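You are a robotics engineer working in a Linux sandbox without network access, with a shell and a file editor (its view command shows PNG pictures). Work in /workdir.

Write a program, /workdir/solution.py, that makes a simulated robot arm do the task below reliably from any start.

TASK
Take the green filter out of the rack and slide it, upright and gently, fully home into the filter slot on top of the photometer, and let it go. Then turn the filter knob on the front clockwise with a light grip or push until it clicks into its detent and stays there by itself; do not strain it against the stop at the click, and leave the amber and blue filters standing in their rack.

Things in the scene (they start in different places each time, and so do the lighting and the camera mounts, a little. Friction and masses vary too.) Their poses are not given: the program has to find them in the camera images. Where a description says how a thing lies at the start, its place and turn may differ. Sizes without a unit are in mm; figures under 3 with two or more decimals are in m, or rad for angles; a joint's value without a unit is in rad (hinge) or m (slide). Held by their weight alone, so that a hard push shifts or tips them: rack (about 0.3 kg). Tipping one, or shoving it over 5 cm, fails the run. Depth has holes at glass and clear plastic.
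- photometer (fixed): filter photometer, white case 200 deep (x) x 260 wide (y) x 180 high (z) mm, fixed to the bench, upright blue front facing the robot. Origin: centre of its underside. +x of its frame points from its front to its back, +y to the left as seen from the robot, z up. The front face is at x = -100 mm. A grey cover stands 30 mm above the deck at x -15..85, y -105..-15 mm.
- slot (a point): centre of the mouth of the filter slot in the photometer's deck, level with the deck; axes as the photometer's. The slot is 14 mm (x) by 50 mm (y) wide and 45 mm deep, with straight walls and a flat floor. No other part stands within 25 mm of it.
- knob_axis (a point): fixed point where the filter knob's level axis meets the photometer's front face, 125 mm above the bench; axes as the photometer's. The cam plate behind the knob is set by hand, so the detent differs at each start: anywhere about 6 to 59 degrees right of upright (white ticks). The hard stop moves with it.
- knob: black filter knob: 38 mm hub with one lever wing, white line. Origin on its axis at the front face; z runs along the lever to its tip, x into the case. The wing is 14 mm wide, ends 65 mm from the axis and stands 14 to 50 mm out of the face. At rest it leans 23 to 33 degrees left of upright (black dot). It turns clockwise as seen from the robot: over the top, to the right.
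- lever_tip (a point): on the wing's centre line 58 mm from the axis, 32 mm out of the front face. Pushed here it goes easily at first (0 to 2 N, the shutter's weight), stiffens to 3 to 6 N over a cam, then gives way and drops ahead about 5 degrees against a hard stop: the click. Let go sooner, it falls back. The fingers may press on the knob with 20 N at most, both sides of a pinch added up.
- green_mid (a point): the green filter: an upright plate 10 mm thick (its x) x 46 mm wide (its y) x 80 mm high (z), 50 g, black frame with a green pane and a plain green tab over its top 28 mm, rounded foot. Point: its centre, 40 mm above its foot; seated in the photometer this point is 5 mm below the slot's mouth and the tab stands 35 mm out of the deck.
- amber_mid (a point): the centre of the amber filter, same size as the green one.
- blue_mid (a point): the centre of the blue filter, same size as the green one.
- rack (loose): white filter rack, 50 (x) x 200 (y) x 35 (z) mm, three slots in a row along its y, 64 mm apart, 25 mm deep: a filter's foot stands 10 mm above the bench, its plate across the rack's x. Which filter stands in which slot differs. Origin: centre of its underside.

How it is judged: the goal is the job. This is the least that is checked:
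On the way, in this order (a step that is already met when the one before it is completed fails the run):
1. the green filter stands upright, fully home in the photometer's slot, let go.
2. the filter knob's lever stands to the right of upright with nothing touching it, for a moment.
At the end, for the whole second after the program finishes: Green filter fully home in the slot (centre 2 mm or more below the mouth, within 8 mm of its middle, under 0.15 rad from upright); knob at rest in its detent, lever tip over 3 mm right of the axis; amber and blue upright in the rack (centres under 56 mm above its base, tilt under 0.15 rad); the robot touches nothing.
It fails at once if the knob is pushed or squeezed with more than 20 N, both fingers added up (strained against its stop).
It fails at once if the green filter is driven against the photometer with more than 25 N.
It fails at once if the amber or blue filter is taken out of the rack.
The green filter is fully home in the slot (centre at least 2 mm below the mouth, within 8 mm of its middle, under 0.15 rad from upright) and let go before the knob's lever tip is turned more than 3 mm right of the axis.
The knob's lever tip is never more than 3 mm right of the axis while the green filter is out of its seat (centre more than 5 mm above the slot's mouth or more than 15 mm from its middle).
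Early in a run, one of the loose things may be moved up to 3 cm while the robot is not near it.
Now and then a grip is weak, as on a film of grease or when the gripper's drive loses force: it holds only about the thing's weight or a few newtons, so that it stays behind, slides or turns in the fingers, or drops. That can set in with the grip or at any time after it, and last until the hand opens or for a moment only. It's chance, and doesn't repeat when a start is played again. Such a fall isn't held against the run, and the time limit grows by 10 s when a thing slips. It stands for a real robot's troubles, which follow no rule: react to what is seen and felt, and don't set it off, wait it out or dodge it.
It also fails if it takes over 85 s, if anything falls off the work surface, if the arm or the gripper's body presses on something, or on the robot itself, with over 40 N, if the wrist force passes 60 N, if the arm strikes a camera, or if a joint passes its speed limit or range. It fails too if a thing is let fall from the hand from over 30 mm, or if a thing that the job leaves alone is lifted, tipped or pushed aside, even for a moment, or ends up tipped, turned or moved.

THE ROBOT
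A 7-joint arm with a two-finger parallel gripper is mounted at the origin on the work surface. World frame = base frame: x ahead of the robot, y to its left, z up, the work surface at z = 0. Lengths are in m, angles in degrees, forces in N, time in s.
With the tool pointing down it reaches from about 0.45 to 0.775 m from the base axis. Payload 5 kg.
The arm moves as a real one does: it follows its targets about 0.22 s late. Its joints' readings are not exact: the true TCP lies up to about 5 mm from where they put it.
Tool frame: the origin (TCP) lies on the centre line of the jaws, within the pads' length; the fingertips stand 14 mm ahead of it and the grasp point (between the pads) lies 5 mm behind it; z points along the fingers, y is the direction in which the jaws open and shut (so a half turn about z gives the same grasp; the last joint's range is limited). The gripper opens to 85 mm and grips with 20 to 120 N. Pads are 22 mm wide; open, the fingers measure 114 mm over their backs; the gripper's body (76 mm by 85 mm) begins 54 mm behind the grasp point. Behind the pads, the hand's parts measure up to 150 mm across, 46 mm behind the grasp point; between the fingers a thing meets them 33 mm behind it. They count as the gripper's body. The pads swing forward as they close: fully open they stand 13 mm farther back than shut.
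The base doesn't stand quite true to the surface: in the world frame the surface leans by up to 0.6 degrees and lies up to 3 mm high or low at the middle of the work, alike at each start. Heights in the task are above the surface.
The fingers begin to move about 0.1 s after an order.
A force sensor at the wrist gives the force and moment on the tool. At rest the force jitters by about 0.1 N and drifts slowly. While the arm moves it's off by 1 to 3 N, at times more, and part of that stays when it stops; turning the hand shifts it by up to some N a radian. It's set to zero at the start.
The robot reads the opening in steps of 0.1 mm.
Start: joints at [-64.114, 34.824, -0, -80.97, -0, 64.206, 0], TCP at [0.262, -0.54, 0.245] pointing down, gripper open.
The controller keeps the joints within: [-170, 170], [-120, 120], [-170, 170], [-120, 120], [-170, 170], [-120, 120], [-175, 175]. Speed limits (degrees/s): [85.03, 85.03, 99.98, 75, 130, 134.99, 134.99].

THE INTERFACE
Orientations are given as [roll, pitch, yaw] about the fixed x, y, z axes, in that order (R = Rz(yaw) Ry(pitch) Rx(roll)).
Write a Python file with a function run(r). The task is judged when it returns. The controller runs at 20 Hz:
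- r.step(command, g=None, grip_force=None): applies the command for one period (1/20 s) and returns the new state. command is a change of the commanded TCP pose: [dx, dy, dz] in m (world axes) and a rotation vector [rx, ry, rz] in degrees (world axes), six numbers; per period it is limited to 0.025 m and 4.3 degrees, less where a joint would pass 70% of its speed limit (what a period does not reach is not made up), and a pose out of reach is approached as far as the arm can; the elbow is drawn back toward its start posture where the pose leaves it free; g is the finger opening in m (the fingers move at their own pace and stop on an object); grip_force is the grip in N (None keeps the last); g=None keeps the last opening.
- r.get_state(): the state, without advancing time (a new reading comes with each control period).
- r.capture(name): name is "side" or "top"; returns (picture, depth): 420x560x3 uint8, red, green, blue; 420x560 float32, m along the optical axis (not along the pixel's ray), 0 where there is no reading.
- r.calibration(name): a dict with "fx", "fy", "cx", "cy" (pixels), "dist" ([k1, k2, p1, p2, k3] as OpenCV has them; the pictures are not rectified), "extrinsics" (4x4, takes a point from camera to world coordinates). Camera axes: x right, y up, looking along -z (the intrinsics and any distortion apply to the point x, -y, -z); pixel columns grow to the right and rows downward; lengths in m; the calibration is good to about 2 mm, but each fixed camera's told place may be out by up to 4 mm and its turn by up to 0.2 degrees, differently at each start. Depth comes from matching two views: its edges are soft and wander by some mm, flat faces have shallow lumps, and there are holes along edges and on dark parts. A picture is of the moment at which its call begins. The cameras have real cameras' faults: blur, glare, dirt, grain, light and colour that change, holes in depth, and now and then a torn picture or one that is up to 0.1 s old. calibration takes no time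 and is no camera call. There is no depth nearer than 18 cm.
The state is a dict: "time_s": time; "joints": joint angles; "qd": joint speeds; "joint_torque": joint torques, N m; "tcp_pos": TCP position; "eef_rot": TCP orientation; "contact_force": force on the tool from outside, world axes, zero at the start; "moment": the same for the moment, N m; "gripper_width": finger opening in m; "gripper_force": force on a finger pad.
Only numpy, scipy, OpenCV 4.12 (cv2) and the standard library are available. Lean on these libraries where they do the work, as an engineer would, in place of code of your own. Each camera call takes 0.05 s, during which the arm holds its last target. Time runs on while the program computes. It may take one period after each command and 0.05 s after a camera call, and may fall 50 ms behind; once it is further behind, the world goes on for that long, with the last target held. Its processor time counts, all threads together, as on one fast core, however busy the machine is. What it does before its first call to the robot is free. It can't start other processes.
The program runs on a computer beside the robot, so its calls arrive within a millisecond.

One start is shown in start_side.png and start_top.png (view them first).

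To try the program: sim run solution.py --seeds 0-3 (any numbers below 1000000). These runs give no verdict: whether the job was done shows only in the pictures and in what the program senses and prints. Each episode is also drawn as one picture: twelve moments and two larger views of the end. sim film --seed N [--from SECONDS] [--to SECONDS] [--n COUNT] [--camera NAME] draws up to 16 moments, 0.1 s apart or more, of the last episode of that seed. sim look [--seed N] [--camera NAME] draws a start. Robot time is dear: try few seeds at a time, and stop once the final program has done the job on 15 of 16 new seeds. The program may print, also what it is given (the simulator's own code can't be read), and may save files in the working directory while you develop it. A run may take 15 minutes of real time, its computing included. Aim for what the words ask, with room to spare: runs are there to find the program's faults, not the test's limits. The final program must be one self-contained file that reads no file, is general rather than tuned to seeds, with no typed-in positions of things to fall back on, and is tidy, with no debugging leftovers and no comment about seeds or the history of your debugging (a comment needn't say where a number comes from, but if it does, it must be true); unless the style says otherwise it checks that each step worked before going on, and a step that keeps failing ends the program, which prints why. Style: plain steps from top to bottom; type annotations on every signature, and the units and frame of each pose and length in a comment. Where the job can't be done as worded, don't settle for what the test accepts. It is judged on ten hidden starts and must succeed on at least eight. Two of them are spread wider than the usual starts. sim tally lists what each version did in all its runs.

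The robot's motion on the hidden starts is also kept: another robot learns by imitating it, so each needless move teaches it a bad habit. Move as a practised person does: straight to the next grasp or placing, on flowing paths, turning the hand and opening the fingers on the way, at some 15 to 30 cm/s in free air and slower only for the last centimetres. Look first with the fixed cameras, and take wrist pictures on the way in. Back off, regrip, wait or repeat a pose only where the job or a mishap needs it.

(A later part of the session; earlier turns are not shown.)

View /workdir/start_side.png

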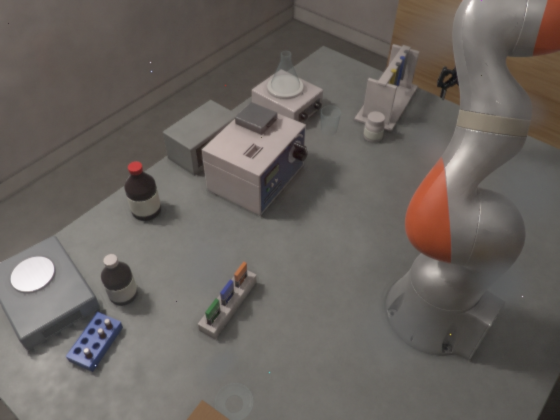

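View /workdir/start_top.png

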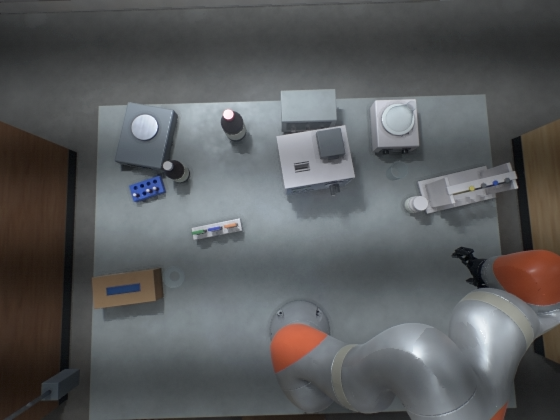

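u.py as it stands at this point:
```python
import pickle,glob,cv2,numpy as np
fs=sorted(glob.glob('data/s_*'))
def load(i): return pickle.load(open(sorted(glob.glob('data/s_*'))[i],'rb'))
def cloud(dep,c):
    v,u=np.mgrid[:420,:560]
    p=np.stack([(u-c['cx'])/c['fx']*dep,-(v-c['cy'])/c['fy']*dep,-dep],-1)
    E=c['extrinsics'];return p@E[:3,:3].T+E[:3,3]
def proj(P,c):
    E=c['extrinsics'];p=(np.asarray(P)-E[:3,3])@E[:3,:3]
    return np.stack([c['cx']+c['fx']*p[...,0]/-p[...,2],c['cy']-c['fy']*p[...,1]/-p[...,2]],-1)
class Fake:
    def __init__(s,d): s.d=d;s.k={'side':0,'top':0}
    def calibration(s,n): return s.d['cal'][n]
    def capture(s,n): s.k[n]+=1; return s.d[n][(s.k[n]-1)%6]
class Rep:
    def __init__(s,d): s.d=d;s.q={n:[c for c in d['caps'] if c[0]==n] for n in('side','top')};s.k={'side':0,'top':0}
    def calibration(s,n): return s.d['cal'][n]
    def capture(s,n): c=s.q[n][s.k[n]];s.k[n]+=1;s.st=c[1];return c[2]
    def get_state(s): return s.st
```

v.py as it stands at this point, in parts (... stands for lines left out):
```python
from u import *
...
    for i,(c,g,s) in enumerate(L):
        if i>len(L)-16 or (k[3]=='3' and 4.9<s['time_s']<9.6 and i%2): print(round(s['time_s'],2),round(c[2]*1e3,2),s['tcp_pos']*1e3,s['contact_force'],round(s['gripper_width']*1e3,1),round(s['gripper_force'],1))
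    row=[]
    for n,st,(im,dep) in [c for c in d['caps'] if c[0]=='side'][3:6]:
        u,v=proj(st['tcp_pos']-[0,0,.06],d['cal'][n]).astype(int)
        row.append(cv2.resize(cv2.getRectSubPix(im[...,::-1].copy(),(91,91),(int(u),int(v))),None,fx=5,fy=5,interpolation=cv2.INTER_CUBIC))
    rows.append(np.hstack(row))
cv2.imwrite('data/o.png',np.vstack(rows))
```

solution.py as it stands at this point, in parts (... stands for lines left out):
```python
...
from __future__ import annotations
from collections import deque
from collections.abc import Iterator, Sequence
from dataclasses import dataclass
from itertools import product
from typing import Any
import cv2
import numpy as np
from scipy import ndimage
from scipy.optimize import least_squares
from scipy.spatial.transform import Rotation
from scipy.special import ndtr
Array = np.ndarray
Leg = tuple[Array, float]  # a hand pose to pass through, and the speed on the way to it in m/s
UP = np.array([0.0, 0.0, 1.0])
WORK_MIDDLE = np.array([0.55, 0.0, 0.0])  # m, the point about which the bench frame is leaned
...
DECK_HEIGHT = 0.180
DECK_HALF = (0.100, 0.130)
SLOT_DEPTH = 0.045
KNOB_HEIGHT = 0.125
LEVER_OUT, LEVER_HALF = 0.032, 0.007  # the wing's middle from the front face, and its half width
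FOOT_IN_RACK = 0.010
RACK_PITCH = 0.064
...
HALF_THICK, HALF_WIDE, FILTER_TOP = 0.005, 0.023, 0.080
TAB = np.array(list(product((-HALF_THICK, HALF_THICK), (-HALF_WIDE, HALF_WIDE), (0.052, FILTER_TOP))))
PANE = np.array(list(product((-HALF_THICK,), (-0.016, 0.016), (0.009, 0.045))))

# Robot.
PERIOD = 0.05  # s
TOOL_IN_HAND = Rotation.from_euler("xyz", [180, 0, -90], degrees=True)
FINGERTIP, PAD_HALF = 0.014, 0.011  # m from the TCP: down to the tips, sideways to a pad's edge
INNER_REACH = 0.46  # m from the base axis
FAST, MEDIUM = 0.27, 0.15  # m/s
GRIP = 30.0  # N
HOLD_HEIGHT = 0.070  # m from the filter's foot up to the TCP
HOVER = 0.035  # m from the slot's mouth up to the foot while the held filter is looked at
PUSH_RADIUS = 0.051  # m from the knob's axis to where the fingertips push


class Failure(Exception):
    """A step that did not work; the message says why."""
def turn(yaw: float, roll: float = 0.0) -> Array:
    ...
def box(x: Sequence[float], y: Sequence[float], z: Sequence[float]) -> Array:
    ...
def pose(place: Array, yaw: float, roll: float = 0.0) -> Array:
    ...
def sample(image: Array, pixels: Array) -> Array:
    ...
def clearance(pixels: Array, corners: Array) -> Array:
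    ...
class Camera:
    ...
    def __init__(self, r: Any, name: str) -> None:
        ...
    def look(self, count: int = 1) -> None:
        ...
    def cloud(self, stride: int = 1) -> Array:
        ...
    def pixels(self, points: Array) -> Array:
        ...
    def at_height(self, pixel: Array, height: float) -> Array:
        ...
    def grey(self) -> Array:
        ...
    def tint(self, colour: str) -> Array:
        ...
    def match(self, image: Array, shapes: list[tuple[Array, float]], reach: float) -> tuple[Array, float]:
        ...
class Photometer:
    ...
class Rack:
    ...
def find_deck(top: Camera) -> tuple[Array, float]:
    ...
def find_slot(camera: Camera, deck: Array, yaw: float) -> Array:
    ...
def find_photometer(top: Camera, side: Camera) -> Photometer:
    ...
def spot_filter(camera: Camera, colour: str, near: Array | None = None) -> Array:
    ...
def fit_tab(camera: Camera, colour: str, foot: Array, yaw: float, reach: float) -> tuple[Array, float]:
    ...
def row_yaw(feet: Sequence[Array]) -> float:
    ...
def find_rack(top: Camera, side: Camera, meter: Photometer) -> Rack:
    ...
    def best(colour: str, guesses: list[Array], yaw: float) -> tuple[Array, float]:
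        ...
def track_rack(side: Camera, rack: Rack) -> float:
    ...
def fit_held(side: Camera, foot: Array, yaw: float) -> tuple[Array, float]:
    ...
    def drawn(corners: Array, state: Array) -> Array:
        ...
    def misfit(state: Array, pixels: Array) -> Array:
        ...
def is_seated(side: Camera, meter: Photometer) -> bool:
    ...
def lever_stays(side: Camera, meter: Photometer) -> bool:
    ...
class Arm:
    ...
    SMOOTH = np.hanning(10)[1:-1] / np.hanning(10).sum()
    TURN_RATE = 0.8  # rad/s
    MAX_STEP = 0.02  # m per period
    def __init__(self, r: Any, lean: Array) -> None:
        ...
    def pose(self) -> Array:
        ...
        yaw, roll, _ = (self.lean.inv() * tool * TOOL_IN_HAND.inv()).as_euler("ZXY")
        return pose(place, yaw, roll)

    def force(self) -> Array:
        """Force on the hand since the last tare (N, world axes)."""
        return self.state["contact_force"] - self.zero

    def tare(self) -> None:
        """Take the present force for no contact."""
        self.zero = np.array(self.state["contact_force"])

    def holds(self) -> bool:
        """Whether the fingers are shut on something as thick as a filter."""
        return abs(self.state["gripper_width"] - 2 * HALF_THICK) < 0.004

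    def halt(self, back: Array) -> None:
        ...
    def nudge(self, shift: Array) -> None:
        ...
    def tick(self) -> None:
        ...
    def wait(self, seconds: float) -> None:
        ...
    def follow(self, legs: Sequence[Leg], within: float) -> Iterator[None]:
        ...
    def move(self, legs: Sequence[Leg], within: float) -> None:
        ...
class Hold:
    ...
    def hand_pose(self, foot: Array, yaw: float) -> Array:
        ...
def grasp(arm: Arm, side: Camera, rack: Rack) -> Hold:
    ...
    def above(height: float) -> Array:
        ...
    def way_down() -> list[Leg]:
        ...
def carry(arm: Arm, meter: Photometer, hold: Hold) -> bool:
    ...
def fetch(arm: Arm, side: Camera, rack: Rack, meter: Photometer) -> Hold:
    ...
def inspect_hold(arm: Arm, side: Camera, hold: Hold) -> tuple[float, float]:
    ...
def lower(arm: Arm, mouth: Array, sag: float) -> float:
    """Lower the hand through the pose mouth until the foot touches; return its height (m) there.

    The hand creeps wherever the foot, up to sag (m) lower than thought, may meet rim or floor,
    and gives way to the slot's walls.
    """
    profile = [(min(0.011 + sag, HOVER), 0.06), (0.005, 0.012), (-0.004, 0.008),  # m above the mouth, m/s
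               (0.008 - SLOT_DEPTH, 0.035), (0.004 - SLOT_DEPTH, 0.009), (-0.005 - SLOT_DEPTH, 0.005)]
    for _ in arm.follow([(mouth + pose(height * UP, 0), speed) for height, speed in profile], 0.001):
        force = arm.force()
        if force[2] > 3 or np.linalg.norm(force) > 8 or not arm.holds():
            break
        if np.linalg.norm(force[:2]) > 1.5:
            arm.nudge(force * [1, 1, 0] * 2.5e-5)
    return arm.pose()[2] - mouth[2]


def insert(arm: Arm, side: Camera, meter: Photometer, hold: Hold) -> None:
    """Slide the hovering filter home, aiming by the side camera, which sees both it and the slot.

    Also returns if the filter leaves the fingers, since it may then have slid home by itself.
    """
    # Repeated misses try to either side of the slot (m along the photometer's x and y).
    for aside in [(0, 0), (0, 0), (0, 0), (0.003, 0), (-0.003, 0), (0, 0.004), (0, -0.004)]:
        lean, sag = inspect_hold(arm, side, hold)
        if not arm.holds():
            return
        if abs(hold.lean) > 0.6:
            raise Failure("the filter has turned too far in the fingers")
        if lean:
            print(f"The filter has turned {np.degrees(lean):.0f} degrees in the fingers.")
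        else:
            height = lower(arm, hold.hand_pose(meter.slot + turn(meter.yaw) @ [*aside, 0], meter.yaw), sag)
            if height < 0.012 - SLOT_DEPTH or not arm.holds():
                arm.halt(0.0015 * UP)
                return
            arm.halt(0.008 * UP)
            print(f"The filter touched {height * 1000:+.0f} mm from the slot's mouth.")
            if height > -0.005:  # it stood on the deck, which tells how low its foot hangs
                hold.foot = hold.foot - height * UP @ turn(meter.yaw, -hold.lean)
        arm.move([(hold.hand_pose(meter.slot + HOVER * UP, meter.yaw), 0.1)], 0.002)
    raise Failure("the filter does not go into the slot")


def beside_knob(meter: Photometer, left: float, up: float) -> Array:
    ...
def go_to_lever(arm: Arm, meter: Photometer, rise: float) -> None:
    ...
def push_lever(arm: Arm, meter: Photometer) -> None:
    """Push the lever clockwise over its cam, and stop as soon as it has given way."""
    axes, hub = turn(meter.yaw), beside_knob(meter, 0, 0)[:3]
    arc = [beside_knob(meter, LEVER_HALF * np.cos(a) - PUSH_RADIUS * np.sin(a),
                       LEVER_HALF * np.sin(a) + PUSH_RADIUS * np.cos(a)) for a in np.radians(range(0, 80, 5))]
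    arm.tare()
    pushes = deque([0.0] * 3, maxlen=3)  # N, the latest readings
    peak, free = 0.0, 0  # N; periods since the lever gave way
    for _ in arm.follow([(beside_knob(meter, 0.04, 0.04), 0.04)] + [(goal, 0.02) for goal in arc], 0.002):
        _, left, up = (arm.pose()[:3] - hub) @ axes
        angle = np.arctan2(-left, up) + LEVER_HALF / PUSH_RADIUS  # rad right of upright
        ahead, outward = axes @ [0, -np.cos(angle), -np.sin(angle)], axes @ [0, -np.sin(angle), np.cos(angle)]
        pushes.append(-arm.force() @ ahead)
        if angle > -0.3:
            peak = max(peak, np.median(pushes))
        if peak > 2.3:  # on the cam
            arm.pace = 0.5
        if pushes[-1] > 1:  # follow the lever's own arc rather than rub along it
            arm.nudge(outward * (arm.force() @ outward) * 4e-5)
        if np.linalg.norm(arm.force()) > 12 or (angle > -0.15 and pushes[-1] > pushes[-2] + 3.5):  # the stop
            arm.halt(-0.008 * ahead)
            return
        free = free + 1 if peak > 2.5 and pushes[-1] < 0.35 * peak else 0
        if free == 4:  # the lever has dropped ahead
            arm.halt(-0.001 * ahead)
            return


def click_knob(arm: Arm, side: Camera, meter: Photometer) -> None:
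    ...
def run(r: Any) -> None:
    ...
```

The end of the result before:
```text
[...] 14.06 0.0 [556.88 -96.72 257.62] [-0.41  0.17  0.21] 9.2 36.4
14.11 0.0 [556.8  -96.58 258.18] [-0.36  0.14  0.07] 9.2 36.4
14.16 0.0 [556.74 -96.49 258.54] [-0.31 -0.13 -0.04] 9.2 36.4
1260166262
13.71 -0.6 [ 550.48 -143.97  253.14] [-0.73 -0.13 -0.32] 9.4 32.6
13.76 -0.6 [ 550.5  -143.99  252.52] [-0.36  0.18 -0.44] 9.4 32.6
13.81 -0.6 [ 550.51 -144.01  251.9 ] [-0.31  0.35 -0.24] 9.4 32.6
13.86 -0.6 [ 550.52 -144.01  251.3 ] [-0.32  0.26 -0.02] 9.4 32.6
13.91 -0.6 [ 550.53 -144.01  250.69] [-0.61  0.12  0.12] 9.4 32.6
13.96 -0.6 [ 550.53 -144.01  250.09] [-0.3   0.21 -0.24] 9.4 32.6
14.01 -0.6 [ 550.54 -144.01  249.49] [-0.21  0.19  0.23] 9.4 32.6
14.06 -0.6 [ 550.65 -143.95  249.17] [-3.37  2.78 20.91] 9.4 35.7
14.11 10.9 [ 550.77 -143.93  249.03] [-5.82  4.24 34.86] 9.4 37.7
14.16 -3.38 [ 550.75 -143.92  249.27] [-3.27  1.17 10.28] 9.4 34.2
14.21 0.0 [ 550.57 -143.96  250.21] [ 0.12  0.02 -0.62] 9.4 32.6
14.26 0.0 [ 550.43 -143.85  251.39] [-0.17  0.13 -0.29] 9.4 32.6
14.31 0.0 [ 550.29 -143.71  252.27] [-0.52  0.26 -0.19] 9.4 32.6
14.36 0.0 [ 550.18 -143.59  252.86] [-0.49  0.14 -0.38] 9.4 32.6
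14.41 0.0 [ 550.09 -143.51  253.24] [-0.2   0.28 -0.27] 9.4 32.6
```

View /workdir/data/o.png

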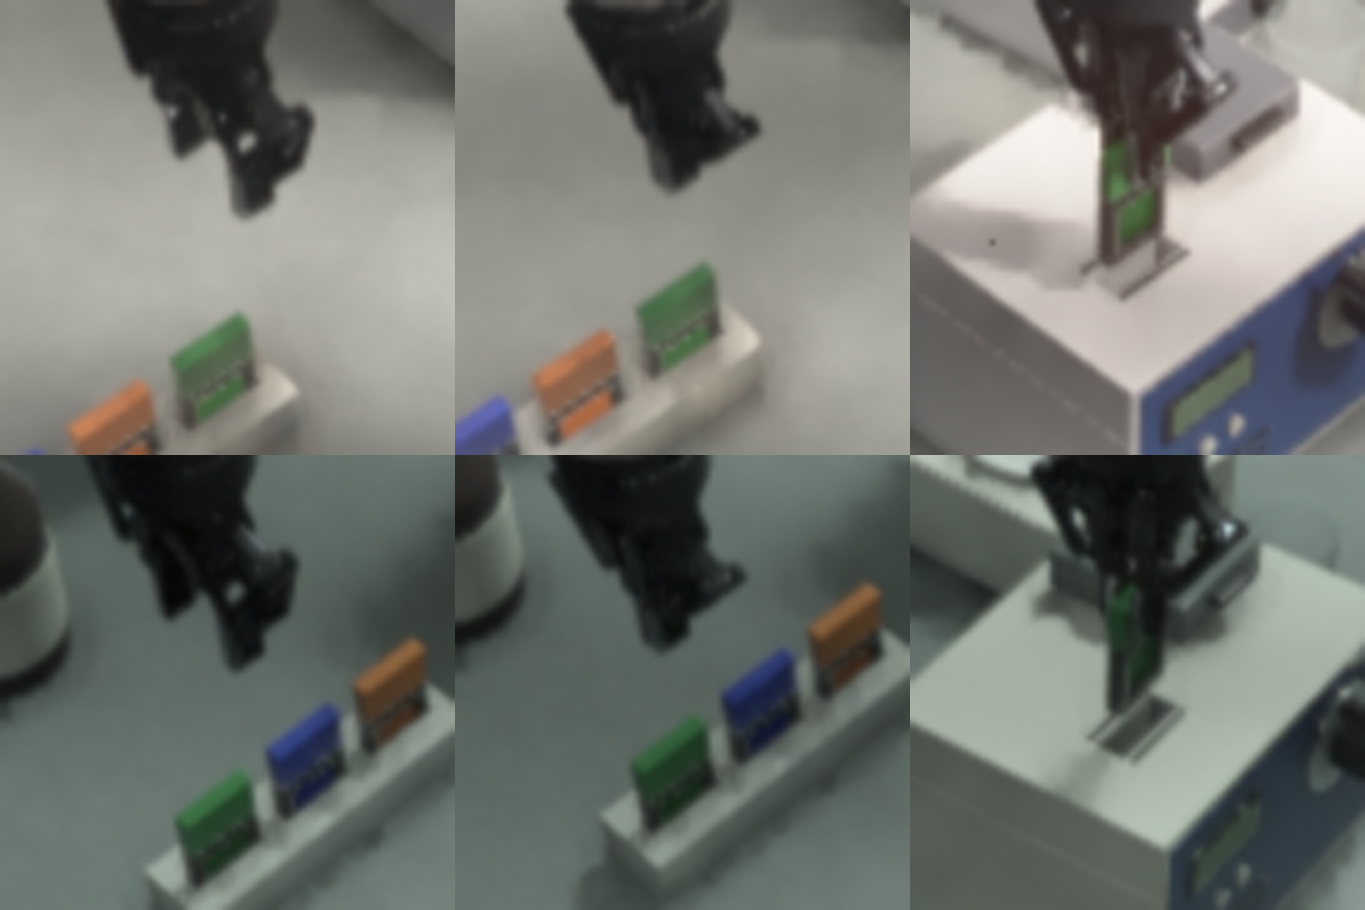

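```bash
cd /workdir; python3 - <<'E'
s=open('solution.py').read()
def rep(a,b):
    global s
    assert s.count(a)==1,a
    s=s.replace(a,b)
rep('''    profile = [(min(0.011 + sag, HOVER), 0.06), (0.005, 0.012), (-0.004, 0.008),  # m above the mouth, m/s
               (0.008 - SLOT_DEPTH, 0.035), (0.004 - SLOT_DEPTH, 0.009), (-0.005 - SLOT_DEPTH, 0.005)]
''','''    profile = [(min(0.006 + sag, HOVER), 0.06), (-0.004, CREEP),  # m above the mouth, m/s
               (0.008 - SLOT_DEPTH, 0.04), (0.003 - SLOT_DEPTH, CREEP), (-0.005 - SLOT_DEPTH, 0.005)]
''')
rep("FAST, MEDIUM = 0.27, 0.15  # m/s\n","FAST, MEDIUM = 0.27, 0.15  # m/s\nCREEP = 0.007  # m/s; slow enough for the lagging arm to stop at a hard touch with little force\n")
rep('''            arm.halt(0.008 * UP)
''','''            arm.halt(0.012 * UP)
            arm.wait(0.1)
''')
open('solution.py','w').write(s)
E
cat solution.py faults.py tracehook.py rec.py > dev.py; sim run dev.py --seeds 11-12 | sed 's/np.float64//g;s/array//g'
cat > faults2.py <<'E'

# injected: the hand grips rolled by 12 degrees, so the filter hangs turned once the hand is straight
_g=grasp
def grasp(arm,side,rack):
    global pose
    p=pose
    pose=lambda pl,yaw,roll=0.:p(pl,yaw,.21 if yaw==rack.yaw else roll)
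    try: h=_g(arm,side,rack)
    finally: pose=p
    return h
E
cat solution.py faults2.py tracehook.py rec.py > dev.py; sim run dev.py --seeds 13-13 | sed 's/np.float64//g;s/array//g'
```

```text
seed 11: ran (33.98 s, 0.42 s of it while the program computed)
  peaks (forces smoothed over 0.04 s; joint_speed as a share of its limit): {'wrist_N': 16.7, 'joint_speed': 0.41}
  printed:
    find_photometer (([547.7, -76.5, 180. ]), (-5.8), ([ -70.5, -113.9,  -55. ]))
    find_rack (([500.9, 248.5,  10. ]), (-10.1), 3, ([-3.5,  1. ,  0. ]))
    track_rack (30.3, (-10.1), 4.2167)
    The filter is not in the fingers.
    track_rack (3.8, (-11.0), 7.0167)
    inspect_hold (([ 0. , 16.4]), ([ -7.1,  13.6, -56. ]), 11.9667)
    lower ((14.1), ([-1.6,  1.5, 12. ]), 13.9667)
    The filter touched +14 mm from the slot's mouth.
    inspect_hold (([0., 0.]), ([  2.6,   2.5, -70.1]), 15.0167)
    lower ((-45.0), ([-0.4,  0.5,  6.7]), 19.5167)
    push_lever (-11, ([-0. , -0.1,  0.8]), 23.1667)
    The lever fell back.
    push_lever (54, ([0.3, 0.6, 0.1]), 31.4167)
    Done: the filter is seated and the knob is in its detent.
    T 32.67 data/r_1489800138.pkl
seed 12: ran (35.11 s, 0.41 s of it while the program computed)
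  peaks (forces smoothed over 0.04 s; joint_speed as a share of its limit): {'wrist_N': 15.85, 'joint_speed': 0.42}
  printed:
    find_photometer (([ 546.9, -131.5,  180. ]), (3.6), ([ -70.5, -114. ,  -55. ]))
    find_rack (([592.8, 261.3,  10. ]), (-4.4), 3, ([-1.5,  1. ,  0. ]))
    track_rack (30.8, (-4.3), 4.3)
    The filter is not in the fingers.
    track_rack (0.0, (-4.3), 7.1)
    The filter is not in the fingers.
    track_rack (0.0, (-4.3), 10.45)
    inspect_hold (([ 0. , 11.6]), ([ -4.1,  11.1, -56.1]), 15.6)
    lower ((14.2), ([-1.7,  1.7, 12.2]), 16.9)
    The filter touched +14 mm from the slot's mouth.
    inspect_hold (([0., 0.]), ([  4.7,  -2.6, -70.3]), 17.95)
    lower ((-45.0), ([-0.6,  0.9,  5. ]), 22.5083)
    push_lever (-11, ([0.7, 0.3, 1.5]), 26.1583)
    The lever fell back.
    push_lever (33, ([0.3, 0.1, 0.3]), 32.6583)
    Done: the filter is seated and the knob is in its detent.
    T 33.81 data/r_1528431244.pkl
seed 11 drawn, picture: /workdir/pics/film_26_11.png
seed 12 drawn, picture: /workdir/pics/film_26_12.png
2 run
seed 13: ran (22.24 s, 0.39 s of it while the program computed)
  peaks (forces smoothed over 0.04 s; joint_speed as a share of its limit): {'wrist_N': 7.29, 'joint_speed': 0.43}
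  printed:
    find_photometer (([576.8, -15.2, 180. ]), (-4.0), ([ -70.5, -115.9,  -55. ]))
    find_rack (([531.7, 301.1,  10. ]), (17.4), 3, ([4., 0., 0.]))
    track_rack (0.0, (17.4), 4.4333)
    inspect_hold (([-10.9,   0. ]), ([ -4.1, -15.2, -70.2]), 8.8833)
    The filter has turned -11 degrees in the fingers.
    inspect_hold (([-4.2,  0. ]), ([ -5.1, -18.2, -69.7]), 9.6417)
    The filter has turned -4 degrees in the fingers.
    inspect_hold (([0. , 0.9]), ([ -5.1, -16.9, -70. ]), 10.1917)
    lower ((-45.8), ([-0.1,  0.4,  3.7]), 14.8917)
    push_lever (10, ([-0.5,  0.1,  1.3]), 19.8417)
    Done: the filter is seated and the knob is in its detent.
    T 20.94 data/r_1646180057.pkl
seed 13 drawn, picture: /workdir/pics/film_27_13.png
1 run
```

```bash
cd /workdir; cat > v.py <<'E'
from u import *
from solution import *
np.set_printoptions(precision=1,suppress=True,linewidth=200)
for k in ('1052552780','1060887268','1067112696','1059266131','1646180057'):
    d=pickle.load(open(f'data/r_{k}.pkl','rb'));r=Rep(d);L=d['log']
    top,side=Camera(r,'top'),Camera(r,'side');m=find_photometer(top,side);arm=Arm(r,(top.lean+side.lean)/2)
    t0=r.q['side'][-4][1]['time_s'];i0=max(i for i,l in enumerate(L) if l[2]['time_s']<=t0+1e-6)
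    A=[];F=[]
    for c,g,s in L[i0:]:
        arm.state=s;_,l,u=(arm.pose()-beside_knob(m,0,0))[:3]@turn(m.yaw);A.append(np.arctan2(-l,u)+.137);F.append(s['contact_force'])
    A=np.array(A);F=np.array(F);e=A.argmax()
    print(k,'tare',F[0],'early',F[:e][(A[:e]>-.7)&(A[:e]<-.55)].mean(0),'free after click',F[e-2:e+1].mean(0),'peak',np.linalg.norm(F[:e],axis=1).max().round(1))
    p=(F-F[0])[:,1]*np.cos(A)+(F-F[0])[:,2]*np.sin(A);print('   ',p[e-22:e+6])
E
python3 v.py
```

```text
1052552780 tare [ 0.2 -0.1  0.1] early [-0.1 -0.2 -0.1] free after click [ 0.1 -0.5 -0.4] peak 8.3
    [ 1.7  1.7  1.6  1.8  1.2  1.7  2.2  2.9  3.7  4.8  5.7  6.4  6.4  6.3  5.8  4.3  3.2  1.7  0.4 -0.6 -0.4 -0.5 -1.2 -0.7 -0.8 -0.4 -0.9 -0.6]
1060887268 tare [-0.6  0.8 -1.2] early [-0.3  0.6 -0.1] free after click [-0.2  0.5 -0. ] peak 5.9
    [ 3.4  3.9  4.1  4.5  4.8  5.3  5.4  5.5  5.5  6.   5.7  5.3  5.3  5.   4.2  3.4  2.8  2.   1.   0.4  0.8  0.9  0.3  0.6  0.4  0.2 -0.2 -0.4]
1067112696 tare [-0.4 -0.7 -0.4] early [-0.1 -0.3 -0.1] free after click [-0.3 -0.3 -0.4] peak 7.2
    [ 4.3  4.6  5.1  5.5  6.   6.1  6.8  6.8  7.2  7.4  7.   6.4  5.9  5.7  4.7  3.7  2.6  1.6  0.4  0.4  0.5  0.6 -0.2  0.2 -0.1  0.2 -0.   0.1]
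1059266131 tare [-0.   0.6 -0.9] early [-0.1 -0.  -0.1] free after click [-0.2 -0.1 -0.4] peak 6.5
    [ 1.5  1.7  1.4  1.2  1.2  1.6  2.1  2.7  3.3  3.9  5.   5.6  6.1  6.2  5.   3.8  2.8  1.4  0.3 -0.3 -0.2 -0.2 -0.5 -0.2 -0.3 -0.2 -0.1 -0.4]
1646180057 tare [ 0.7  0.3 -1. ] early [ 0.5  0.2 -0.1] free after click [0.3 0.2 0.3] peak 6.0
    [ 0.4  0.3  0.4  0.3  0.4  1.   1.7  2.4  2.8  3.3  4.2  4.8  5.1  5.7  5.3  4.7  3.2  1.4  0.5  0.4  0.4  0.3 -0.3  0.3  0.5  0.1 -0.2 -0.4]
```

```bash
cd /workdir; python3 - <<'E'
s=open('solution.py').read()
def rep(a,b):
    global s
    assert s.count(a)==1,a
    s=s.replace(a,b)
rep('''    def tare(self) -> None:
        """Take the present force for no contact."""
        self.zero = np.array(self.state["contact_force"])
''','''    def tare(self, share: float = 1.0) -> None:
        """Take this share of the present force for no contact."""
        self.zero = self.zero + share * self.force()
''')
rep('''        pushes.append(-arm.force() @ ahead)
''','''        if angle < -0.55:  # still running up to the lever, at the speed of the push
            arm.tare(0.25)
        pushes.append(-arm.force() @ ahead)
''')
open('solution.py','w').write(s)
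E
sed -n '/^def grasp/,$p' solution.py; awk 'length>115' solution.py; sim run solution.py --seeds 100-103
```

```text
def grasp(arm: Arm, side: Camera, rack: Rack) -> Hold:
    """Go to the green filter, looking once more on the way in, and close on its tab."""
    def above(height: float) -> Array:
        return pose(rack.feet["green"] + rack.offset + (HOLD_HEIGHT + height) * UP, rack.yaw)

    def way_down() -> list[Leg]:
        return [(above(0.025), MEDIUM), (above(0.0), 0.08)]

    arm.opening = 0.045
    start, entry = arm.aim, above(0.13)
    if np.linalg.norm(entry[:2] - start[:2]) > 0.06:
        # As straight as the arm's inner reach allows, and above the photometer's cover.
        way = np.linspace(start, entry, 9)[1:-1]
        way[:, :2] *= np.maximum(1, INNER_REACH / np.linalg.norm(way[:, :2], axis=1, keepdims=True))
        way[:, 2] = np.minimum(0.26, 0.22 + 0.2 * np.linalg.norm(way[:, :2] - entry[:2], axis=1))
        for _ in arm.follow([(goal, FAST) for goal in (*way, entry)] + way_down(), 0.003):
            if arm.pose()[2] < entry[2] - 0.005:
                break
    else:
        arm.move([(entry, FAST)], 0.02)
        arm.legs.extend(way_down())
    moved = track_rack(side, rack)
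    arm.move([(above(0.06), FAST)] + way_down() if moved else list(arm.legs), 0.003)
    arm.opening = 0.0
    arm.wait(0.45)
    hand = arm.pose()
    return Hold((rack.feet["green"] - hand[:3]) @ turn(hand[3]))


def carry(arm: Arm, meter: Photometer, hold: Hold) -> bool:
    """Lift the filter out of the rack and bring it over the slot; False if it leaves the fingers."""
    start, hover = arm.pose(), hold.hand_pose(meter.slot + HOVER * UP, meter.yaw)
    away = (start - hover)[:2]
    over_edge = hover + [*(away * min(1, 0.15 / np.linalg.norm(away))), 0.015, 0, 0]
    legs = [(start + pose(0.03 * UP, 0), 0.1), (start + pose(0.11 * UP, 0), FAST), (over_edge, FAST),
            (hover + pose(0.012 * UP, 0), 0.2), (hover, 0.1)]
    return arm.holds() and all(arm.holds() for _ in arm.follow(legs, 0.002))


def fetch(arm: Arm, side: Camera, rack: Rack, meter: Photometer) -> Hold:
    """Bring the green filter from the rack to hover over the slot."""
    for _ in range(4):
        hold = grasp(arm, side, rack)
        if carry(arm, meter, hold):
            return hold
        arm.legs.clear()
        print("The filter is not in the fingers.")
        if np.linalg.norm(arm.pose()[:2] - rack.feet["green"][:2]) > 0.05:
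            arm.wait(0.6)
            raise Failure("the filter fell on the way, and this program cannot pick up a lying filter")
    raise Failure("the filter keeps slipping out of the fingers")


def inspect_hold(arm: Arm, side: Camera, hold: Hold) -> tuple[float, float]:
    """Correct the hold by a look at the hovering filter.

    Returns the filter's lean from upright (rad), and how far (m) it may have slid down in the
    fingers: one camera cannot tell that from a shift along its line of sight.
    """
    arm.wait(PERIOD)
    arm.tare()
    side.look(3)
    arm.state = arm.r.get_state()
    hand = arm.pose()
    expected = hand[:3] + turn(*hand[3:]) @ hold.foot
    pixel, lean = fit_held(side, expected, hand[3])
    seen = side.at_height(pixel, expected[2])
    hold.foot, hold.lean = (seen - hand[:3]) @ turn(*hand[3:]), hold.lean + lean
    per_drop = (side.place - expected)[:2] / (side.place - expected)[2]
    return lean, max(0.0, (seen - expected)[:2] @ per_drop / (per_drop @ per_drop))


def lower(arm: Arm, mouth: Array, sag: float) -> float:
    """Lower the hand through the pose mouth until the foot touches; return its height (m) there.

    The hand creeps wherever the foot, up to sag (m) lower than thought, may meet rim or floor,
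    and gives way to the slot's walls.
    """
    profile = [(min(0.006 + sag, HOVER), 0.06), (-0.004, CREEP),  # m above the mouth, m/s
               (0.008 - SLOT_DEPTH, 0.04), (0.003 - SLOT_DEPTH, CREEP), (-0.005 - SLOT_DEPTH, 0.005)]
    for _ in arm.follow([(mouth + pose(height * UP, 0), speed) for height, speed in profile], 0.001):
        force = arm.force()
        if force[2] > 3 or np.linalg.norm(force) > 8 or not arm.holds():
            break
        if np.linalg.norm(force[:2]) > 1.5:
            arm.nudge(force * [1, 1, 0] * 2.5e-5)
    return arm.pose()[2] - mouth[2]


def insert(arm: Arm, side: Camera, meter: Photometer, hold: Hold) -> None:
    """Slide the hovering filter home, aiming by the side camera, which sees both it and the slot.

    Also returns if the filter leaves the fingers, since it may then have slid home by itself.
    """
    # Repeated misses try to either side of the slot (m along the photometer's x and y).
    for aside in [(0, 0), (0, 0), (0, 0), (0.003, 0), (-0.003, 0), (0, 0.004), (0, -0.004)]:
        lean, sag = inspect_hold(arm, side, hold)
        if not arm.holds():
            return
        if abs(hold.lean) > 0.6:
            raise Failure("the filter has turned too far in the fingers")
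        if lean:
            print(f"The filter has turned {np.degrees(lean):.0f} degrees in the fingers.")
        else:
            height = lower(arm, hold.hand_pose(meter.slot + turn(meter.yaw) @ [*aside, 0], meter.yaw), sag)
            if height < 0.012 - SLOT_DEPTH or not arm.holds():
                arm.halt(0.0015 * UP)
                return
            arm.halt(0.012 * UP)
            arm.wait(0.1)
            print(f"The filter touched {height * 1000:+.0f} mm from the slot's mouth.")
            if height > -0.005:  # it stood on the deck, which tells how low its foot hangs
                hold.foot = hold.foot - height * UP @ turn(meter.yaw, -hold.lean)
        arm.move([(hold.hand_pose(meter.slot + HOVER * UP, meter.yaw), 0.1)], 0.002)
    raise Failure("the filter does not go into the slot")


def beside_knob(meter: Photometer, left: float, up: float) -> Array:
    """The hand pose with the shut fingertips' right edge this far (m) from the knob's axis."""
    local = [-LEVER_OUT, left + PAD_HALF, up + FINGERTIP]
    return pose(meter.knob + meter.offset + turn(meter.yaw) @ local, meter.yaw)


def go_to_lever(arm: Arm, meter: Photometer, rise: float) -> None:
    """Rise by this much (m), then come down left of the resting lever, shutting the fingers."""
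    clear, start = arm.pose() + pose(rise * UP, 0), beside_knob(meter, 0.054, 0.038)
    for _ in arm.follow([(clear, MEDIUM), (start + pose(0.06 * UP, 0), 0.2), (start, MEDIUM)], 0.012):
        if np.linalg.norm(arm.pose()[:2] - clear[:2]) > 0.015:
            arm.opening = 0.0


def push_lever(arm: Arm, meter: Photometer) -> None:
    """Push the lever clockwise over its cam, and stop as soon as it has given way."""
    axes, hub = turn(meter.yaw), beside_knob(meter, 0, 0)[:3]
    arc = [beside_knob(meter, LEVER_HALF * np.cos(a) - PUSH_RADIUS * np.sin(a),
                       LEVER_HALF * np.sin(a) + PUSH_RADIUS * np.cos(a)) for a in np.radians(range(0, 80, 5))]
    arm.tare()
    pushes = deque([0.0] * 3, maxlen=3)  # N, the latest readings
    peak, free = 0.0, 0  # N; periods since the lever gave way
    for _ in arm.follow([(beside_knob(meter, 0.04, 0.04), 0.04)] + [(goal, 0.02) for goal in arc], 0.002):
        _, left, up = (arm.pose()[:3] - hub) @ axes
        angle = np.arctan2(-left, up) + LEVER_HALF / PUSH_RADIUS  # rad right of upright
        ahead, outward = axes @ [0, -np.cos(angle), -np.sin(angle)], axes @ [0, -np.sin(angle), np.cos(angle)]
        if angle < -0.55:  # still running up to the lever, at the speed of the push
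            arm.tare(0.25)
        pushes.append(-arm.force() @ ahead)
        if angle > -0.3:
            peak = max(peak, np.median(pushes))
        if peak > 2.3:  # on the cam
            arm.pace = 0.5
        if pushes[-1] > 1:  # follow the lever's own arc rather than rub along it
            arm.nudge(outward * (arm.force() @ outward) * 4e-5)
        if np.linalg.norm(arm.force()) > 12 or (angle > -0.15 and pushes[-1] > pushes[-2] + 3.5):  # the stop
            arm.halt(-0.008 * ahead)
            return
        free = free + 1 if peak > 2.5 and pushes[-1] < 0.35 * peak else 0
        if free == 4:  # the lever has dropped ahead
            arm.halt(-0.001 * ahead)
            return


def click_knob(arm: Arm, side: Camera, meter: Photometer) -> None:
    """Click the lever into its detent from beside it, and lift the hand away."""
    for attempt in range(3):
        if attempt:
            print("The lever fell back.")
            go_to_lever(arm, meter, 0.0)
            arm.wait(0.2)
        push_lever(arm, meter)
        arm.move([(pose([*arm.aim[:2], KNOB_HEIGHT + 0.135], meter.yaw), MEDIUM)], 0.004)
        if lever_stays(side, meter):
            return
    raise Failure("the knob does not stay in its detent")


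def run(r: Any) -> None:
    """Do the job, or print why it could not be done."""
    try:
        top, side = Camera(r, "top"), Camera(r, "side")
        meter = find_photometer(top, side)
        rack = find_rack(top, side, meter)
        arm = Arm(r, (top.lean + side.lean) / 2)

        hold = fetch(arm, side, rack, meter)
        insert(arm, side, meter, hold)
        arm.opening = 0.03
        arm.wait(0.2)

        go_to_lever(arm, meter, 0.05)
        if not is_seated(side, meter):
            raise Failure("the green filter is not seated, so the knob is left alone")
        click_knob(arm, side, meter)
        print("Done: the filter is seated and the knob is in its detent.")
    except Failure as why:
        print(f"Stopped: {why}.")
seed 100: ran (23.02 s, 0.38 s of it while the program computed)
  peaks (forces smoothed over 0.04 s; joint_speed as a share of its limit): {'wrist_N': 8.06, 'joint_speed': 0.51}
  printed:
    Done: the filter is seated and the knob is in its detent.
seed 101: ran (21.58 s, 0.23 s of it while the program computed)
  peaks (forces smoothed over 0.04 s; joint_speed as a share of its limit): {'wrist_N': 12.07, 'joint_speed': 0.44}
  printed:
    Done: the filter is seated and the knob is in its detent.
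seed 102: ran (22.71 s, 0.31 s of it while the program computed)
  peaks (forces smoothed over 0.04 s; joint_speed as a share of its limit): {'wrist_N': 10.1, 'joint_speed': 0.47}
  printed:
    Done: the filter is seated and the knob is in its detent.
seed 103: ran (24.02 s, 0.23 s of it while the program computed)
  peaks (forces smoothed over 0.04 s; joint_speed as a share of its limit): {'wrist_N': 10.44, 'joint_speed': 0.46}
  printed:
    Done: the filter is seated and the knob is in its detent.
seed 100 drawn, picture: /workdir/pics/film_31_100.png
seed 101 drawn, picture: /workdir/pics/film_31_101.png
seed 102 drawn, picture: /workdir/pics/film_31_102.png
seed 103 drawn, picture: /workdir/pics/film_31_103.png
4 run
```

View /workdir/pics/film_31_100.png

```bash
cd /workdir; sim run solution.py --seeds 104-109 | grep -v drawn
```

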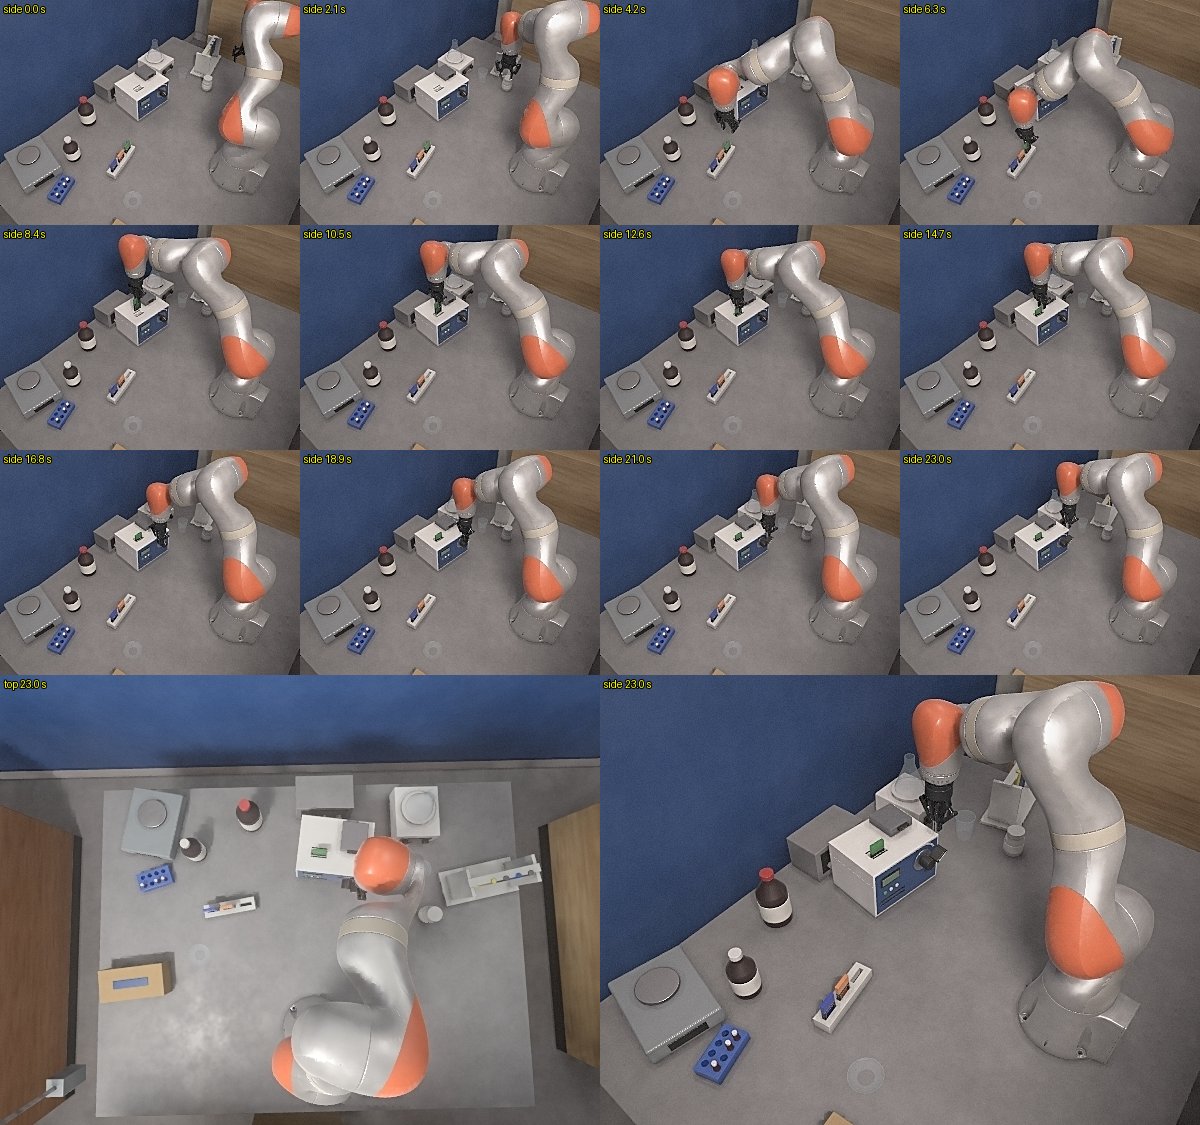

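```text
seed 104: ran (20.74 s, 0.34 s of it while the program computed)
  peaks (forces smoothed over 0.04 s; joint_speed as a share of its limit): {'wrist_N': 8.36, 'joint_speed': 0.48}
  printed:
    Done: the filter is seated and the knob is in its detent.
seed 105: ran (25.53 s, 0.43 s of it while the program computed)
  peaks (forces smoothed over 0.04 s; joint_speed as a share of its limit): {'wrist_N': 12.61, 'joint_speed': 0.44}
  printed:
    The filter is not in the fingers.
    Done: the filter is seated and the knob is in its detent.
seed 106: ran (22.15 s, 0.2 s of it while the program computed)
  peaks (forces smoothed over 0.04 s; joint_speed as a share of its limit): {'wrist_N': 8.25, 'joint_speed': 0.42}
  printed:
    Done: the filter is seated and the knob is in its detent.
seed 107: ran (26.1 s, 0.2 s of it while the program computed)
  peaks (forces smoothed over 0.04 s; joint_speed as a share of its limit): {'wrist_N': 10.45, 'joint_speed': 0.47}
  printed:
    The filter is not in the fingers.
    Done: the filter is seated and the knob is in its detent.
seed 108: ran (21.98 s, 0.23 s of it while the program computed)
  peaks (forces smoothed over 0.04 s; joint_speed as a share of its limit): {'wrist_N': 10.05, 'joint_speed': 0.39}
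  printed:
    Done: the filter is seated and the knob is in its detent.
seed 109: ran (21.76 s, 0.51 s of it while the program computed)
  peaks (forces smoothed over 0.04 s; joint_speed as a share of its limit): {'wrist_N': 6.87, 'joint_speed': 0.44}
  printed:
    Done: the filter is seated and the knob is in its detent.
6 run
```

```bash
cd /workdir; sim film --seed 105 --from 4.5 --to 10.5 --n 12 --camera side; sim run solution.py --seeds 110-115 | grep -v drawn; python3 - <<'E'
import cv2,glob,numpy as np
ims=[]
for s in range(100,116):
    im=cv2.imread(sorted(glob.glob(f'pics/film_*_{s}.png'))[-1])[765:1065,770:1050]
    im=cv2.resize(im,None,fx=1.5,fy=1.5,interpolation=cv2.INTER_CUBIC);cv2.putText(im,str(s),(5,25),0,.8,(0,255,255),2);ims.append(im)
cv2.imwrite('data/o.png',np.vstack([np.hstack(ims[i:i+4]) for i in range(0,16,4)]))
E
ls pics | grep part
```

View /workdir/data/o.png

```text
picture: /workdir/pics/part_1_105.png
seed 110: ran (22.8 s, 0.35 s of it while the program computed)
  peaks (forces smoothed over 0.04 s; joint_speed as a share of its limit): {'wrist_N': 12.16, 'joint_speed': 0.48}
  printed:
    Done: the filter is seated and the knob is in its detent.
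seed 111: ran (21.22 s, 0.22 s of it while the program computed)
  peaks (forces smoothed over 0.04 s; joint_speed as a share of its limit): {'wrist_N': 10.31, 'joint_speed': 0.48}
  printed:
    Done: the filter is seated and the knob is in its detent.
seed 112: ran (23.18 s, 1.38 s of it while the program computed)
  peaks (forces smoothed over 0.04 s; joint_speed as a share of its limit): {'wrist_N': 5.86, 'joint_speed': 0.44}
  printed:
    Done: the filter is seated and the knob is in its detent.
seed 113: ran (20.98 s, 0.58 s of it while the program computed)
  peaks (forces smoothed over 0.04 s; joint_speed as a share of its limit): {'wrist_N': 7.75, 'joint_speed': 0.53}
  printed:
    Done: the filter is seated and the knob is in its detent.
seed 114: ran (21.22 s, 0.72 s of it while the program computed)
  peaks (forces smoothed over 0.04 s; joint_speed as a share of its limit): {'wrist_N': 11.44, 'joint_speed': 0.44}
  printed:
    Done: the filter is seated and the knob is in its detent.
seed 115: ran (21.59 s, 0.54 s of it while the program computed)
  peaks (forces smoothed over 0.04 s; joint_speed as a share of its limit): {'wrist_N': 14.68, 'joint_speed': 0.43}
  printed:
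    Done: the filter is seated and the knob is in its detent.
6 run
part_0_1.png
part_1_105.png
```

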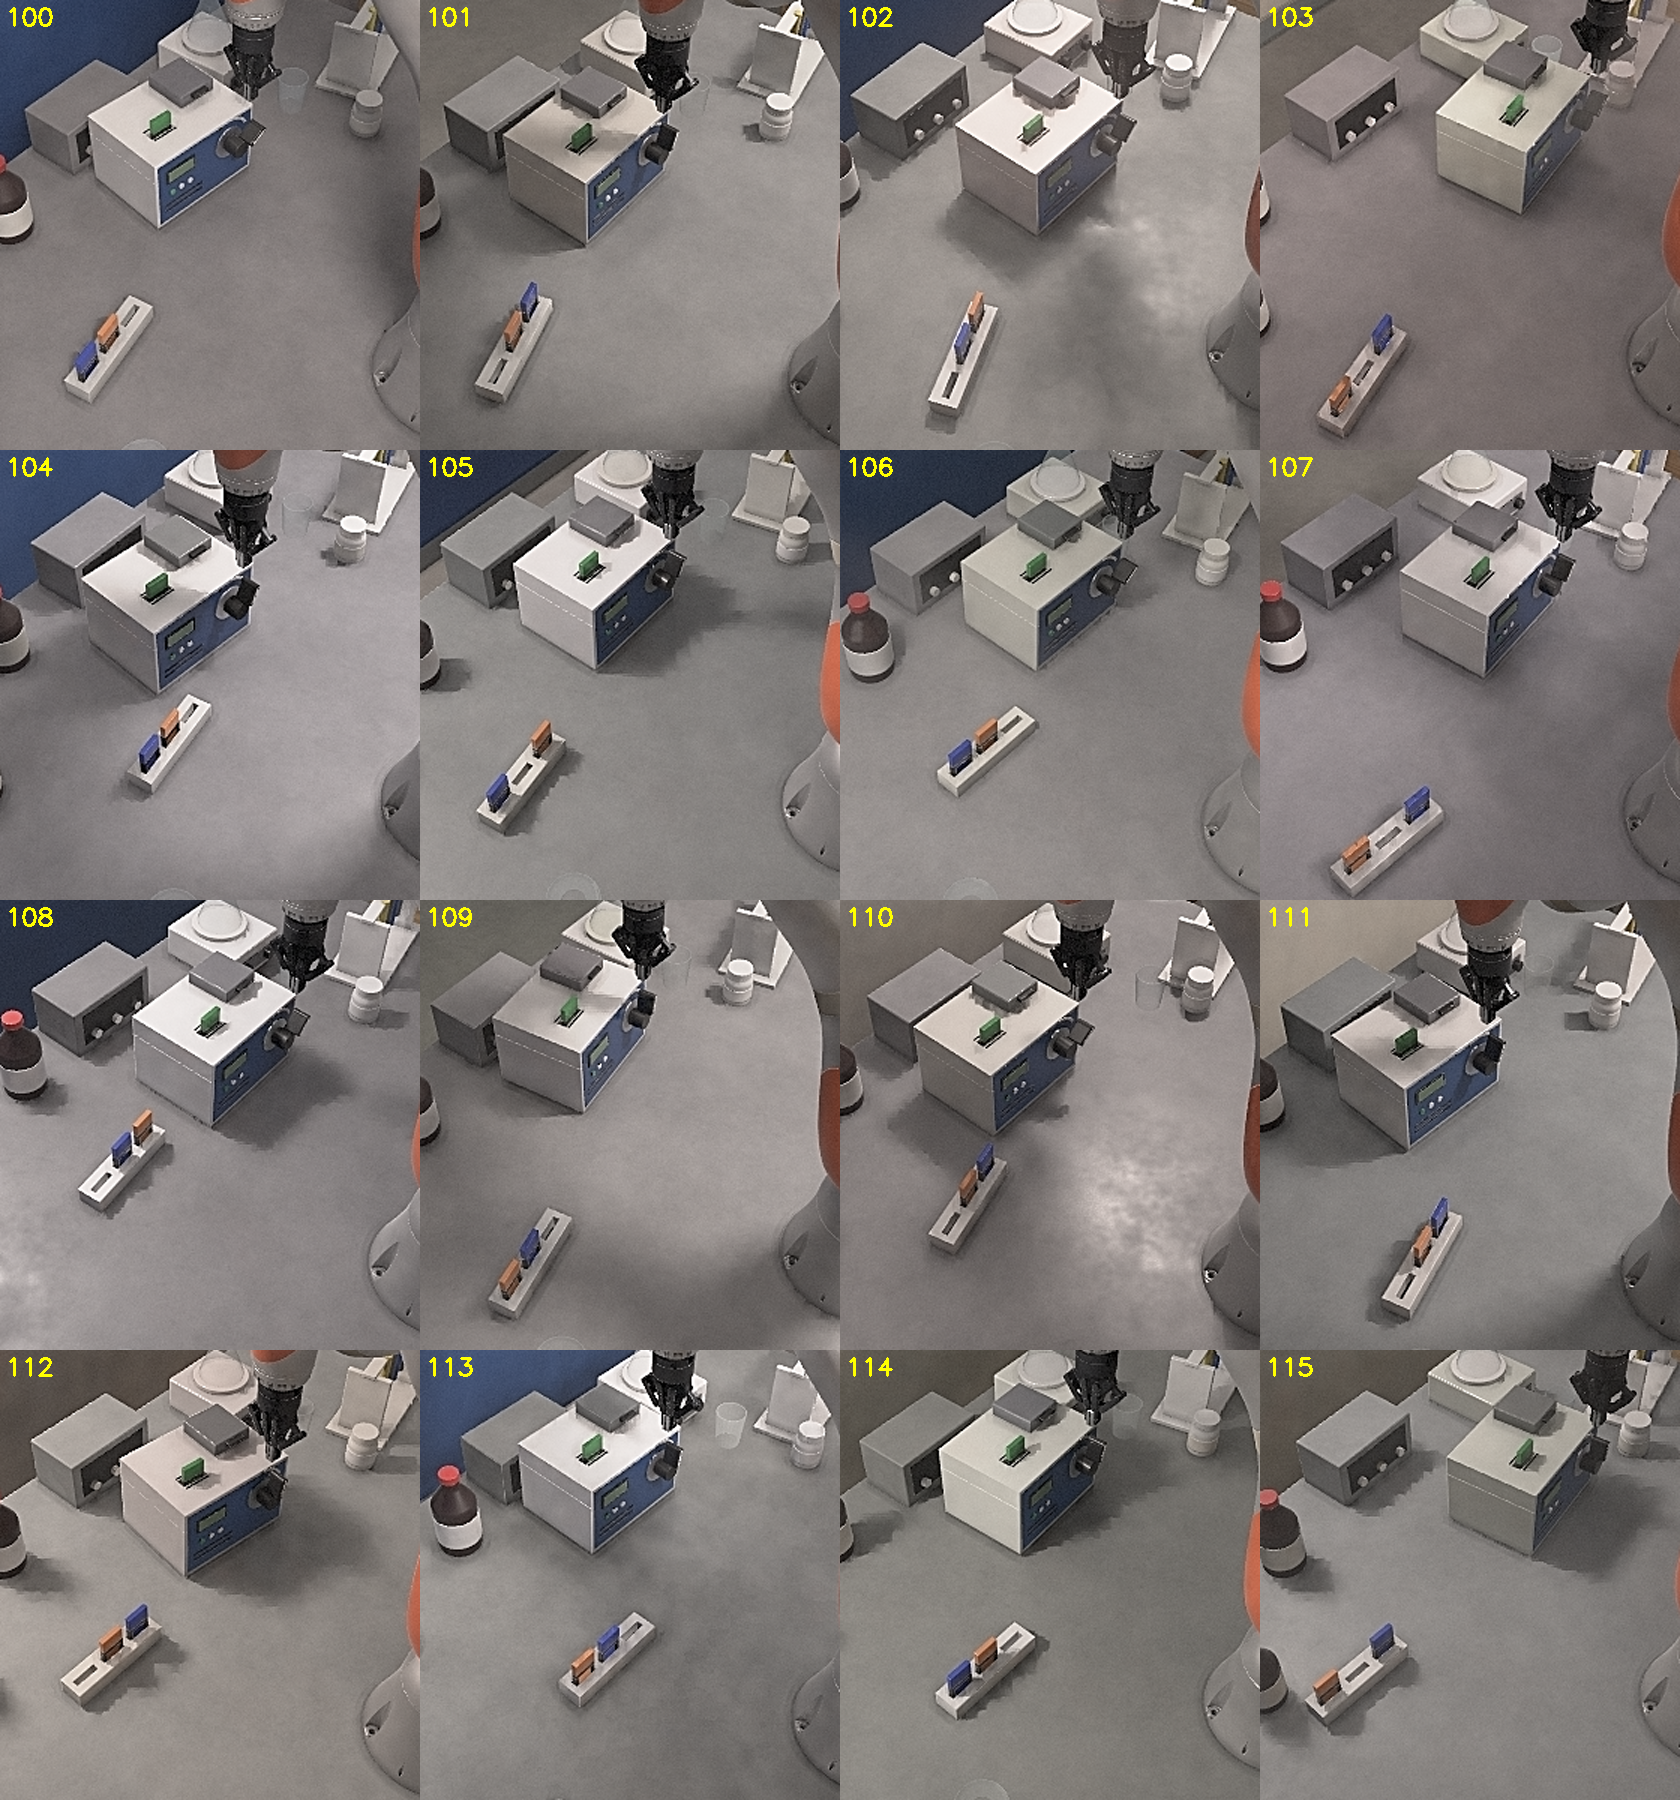

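View /workdir/pics/part_1_105.png

```bash
cd /workdir; sim tally; grep -nE "open\(|seed|DBG|pickle" solution.py; mkdir -p dev && mv dev.py ex.py faults*.py hook2.py main.py probe*.py rec.py sol.py tracehook.py u.py v.py v2.py vision.py data dev/; rm -rf __pycache__; ls
```

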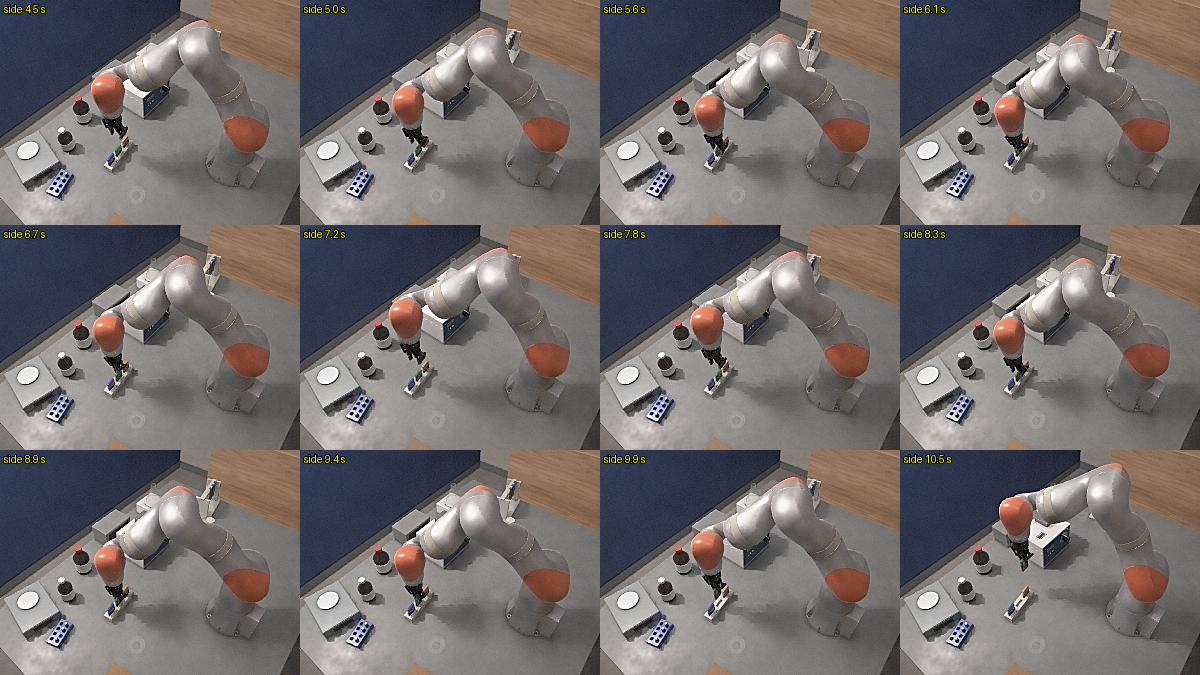

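```text
version 1, probe.py: 8 runs, on seeds 0-7; peak wrist force 0 N, highest fall 0 mm, largest shift of a thing to be left alone 0 mm
version 2, dev.py: 2 runs, on seeds 0-1; peak wrist force 28 N, highest fall 0 mm, largest shift of a thing to be left alone 32 mm
version 3, dev.py: 3 runs, on seeds 0-2; peak wrist force 18 N, highest fall 0 mm, largest shift of a thing to be left alone 5 mm
version 4, dev.py: 4 runs, on seeds 3-6; peak wrist force 20 N, highest fall 0 mm, largest shift of a thing to be left alone 3 mm
version 5, dev.py: 1 runs, on seeds 1; peak wrist force 12 N, highest fall 0 mm, largest shift of a thing to be left alone 5 mm
version 6, dev.py: 4 runs, on seeds 7-10; peak wrist force 13 N, highest fall 0 mm, largest shift of a thing to be left alone 3 mm
version 7, dev.py: 2 runs, on seeds 11-12; peak wrist force 30 N, highest fall 0 mm, largest shift of a thing to be left alone 7 mm
version 8, dev.py: 2 runs, on seeds 11-12; peak wrist force 17 N, highest fall 0 mm, largest shift of a thing to be left alone 6 mm
version 9, dev.py: 1 runs, on seeds 13; peak wrist force 7 N, highest fall 0 mm, largest shift of a thing to be left alone 3 mm
version 10, solution.py as it stands: 16 runs, on seeds 100-115; peak wrist force 15 N, highest fall 0 mm, largest shift of a thing to be left alone 8 mm
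dev
pics
solution.py
start_side.png
start_top.png
```

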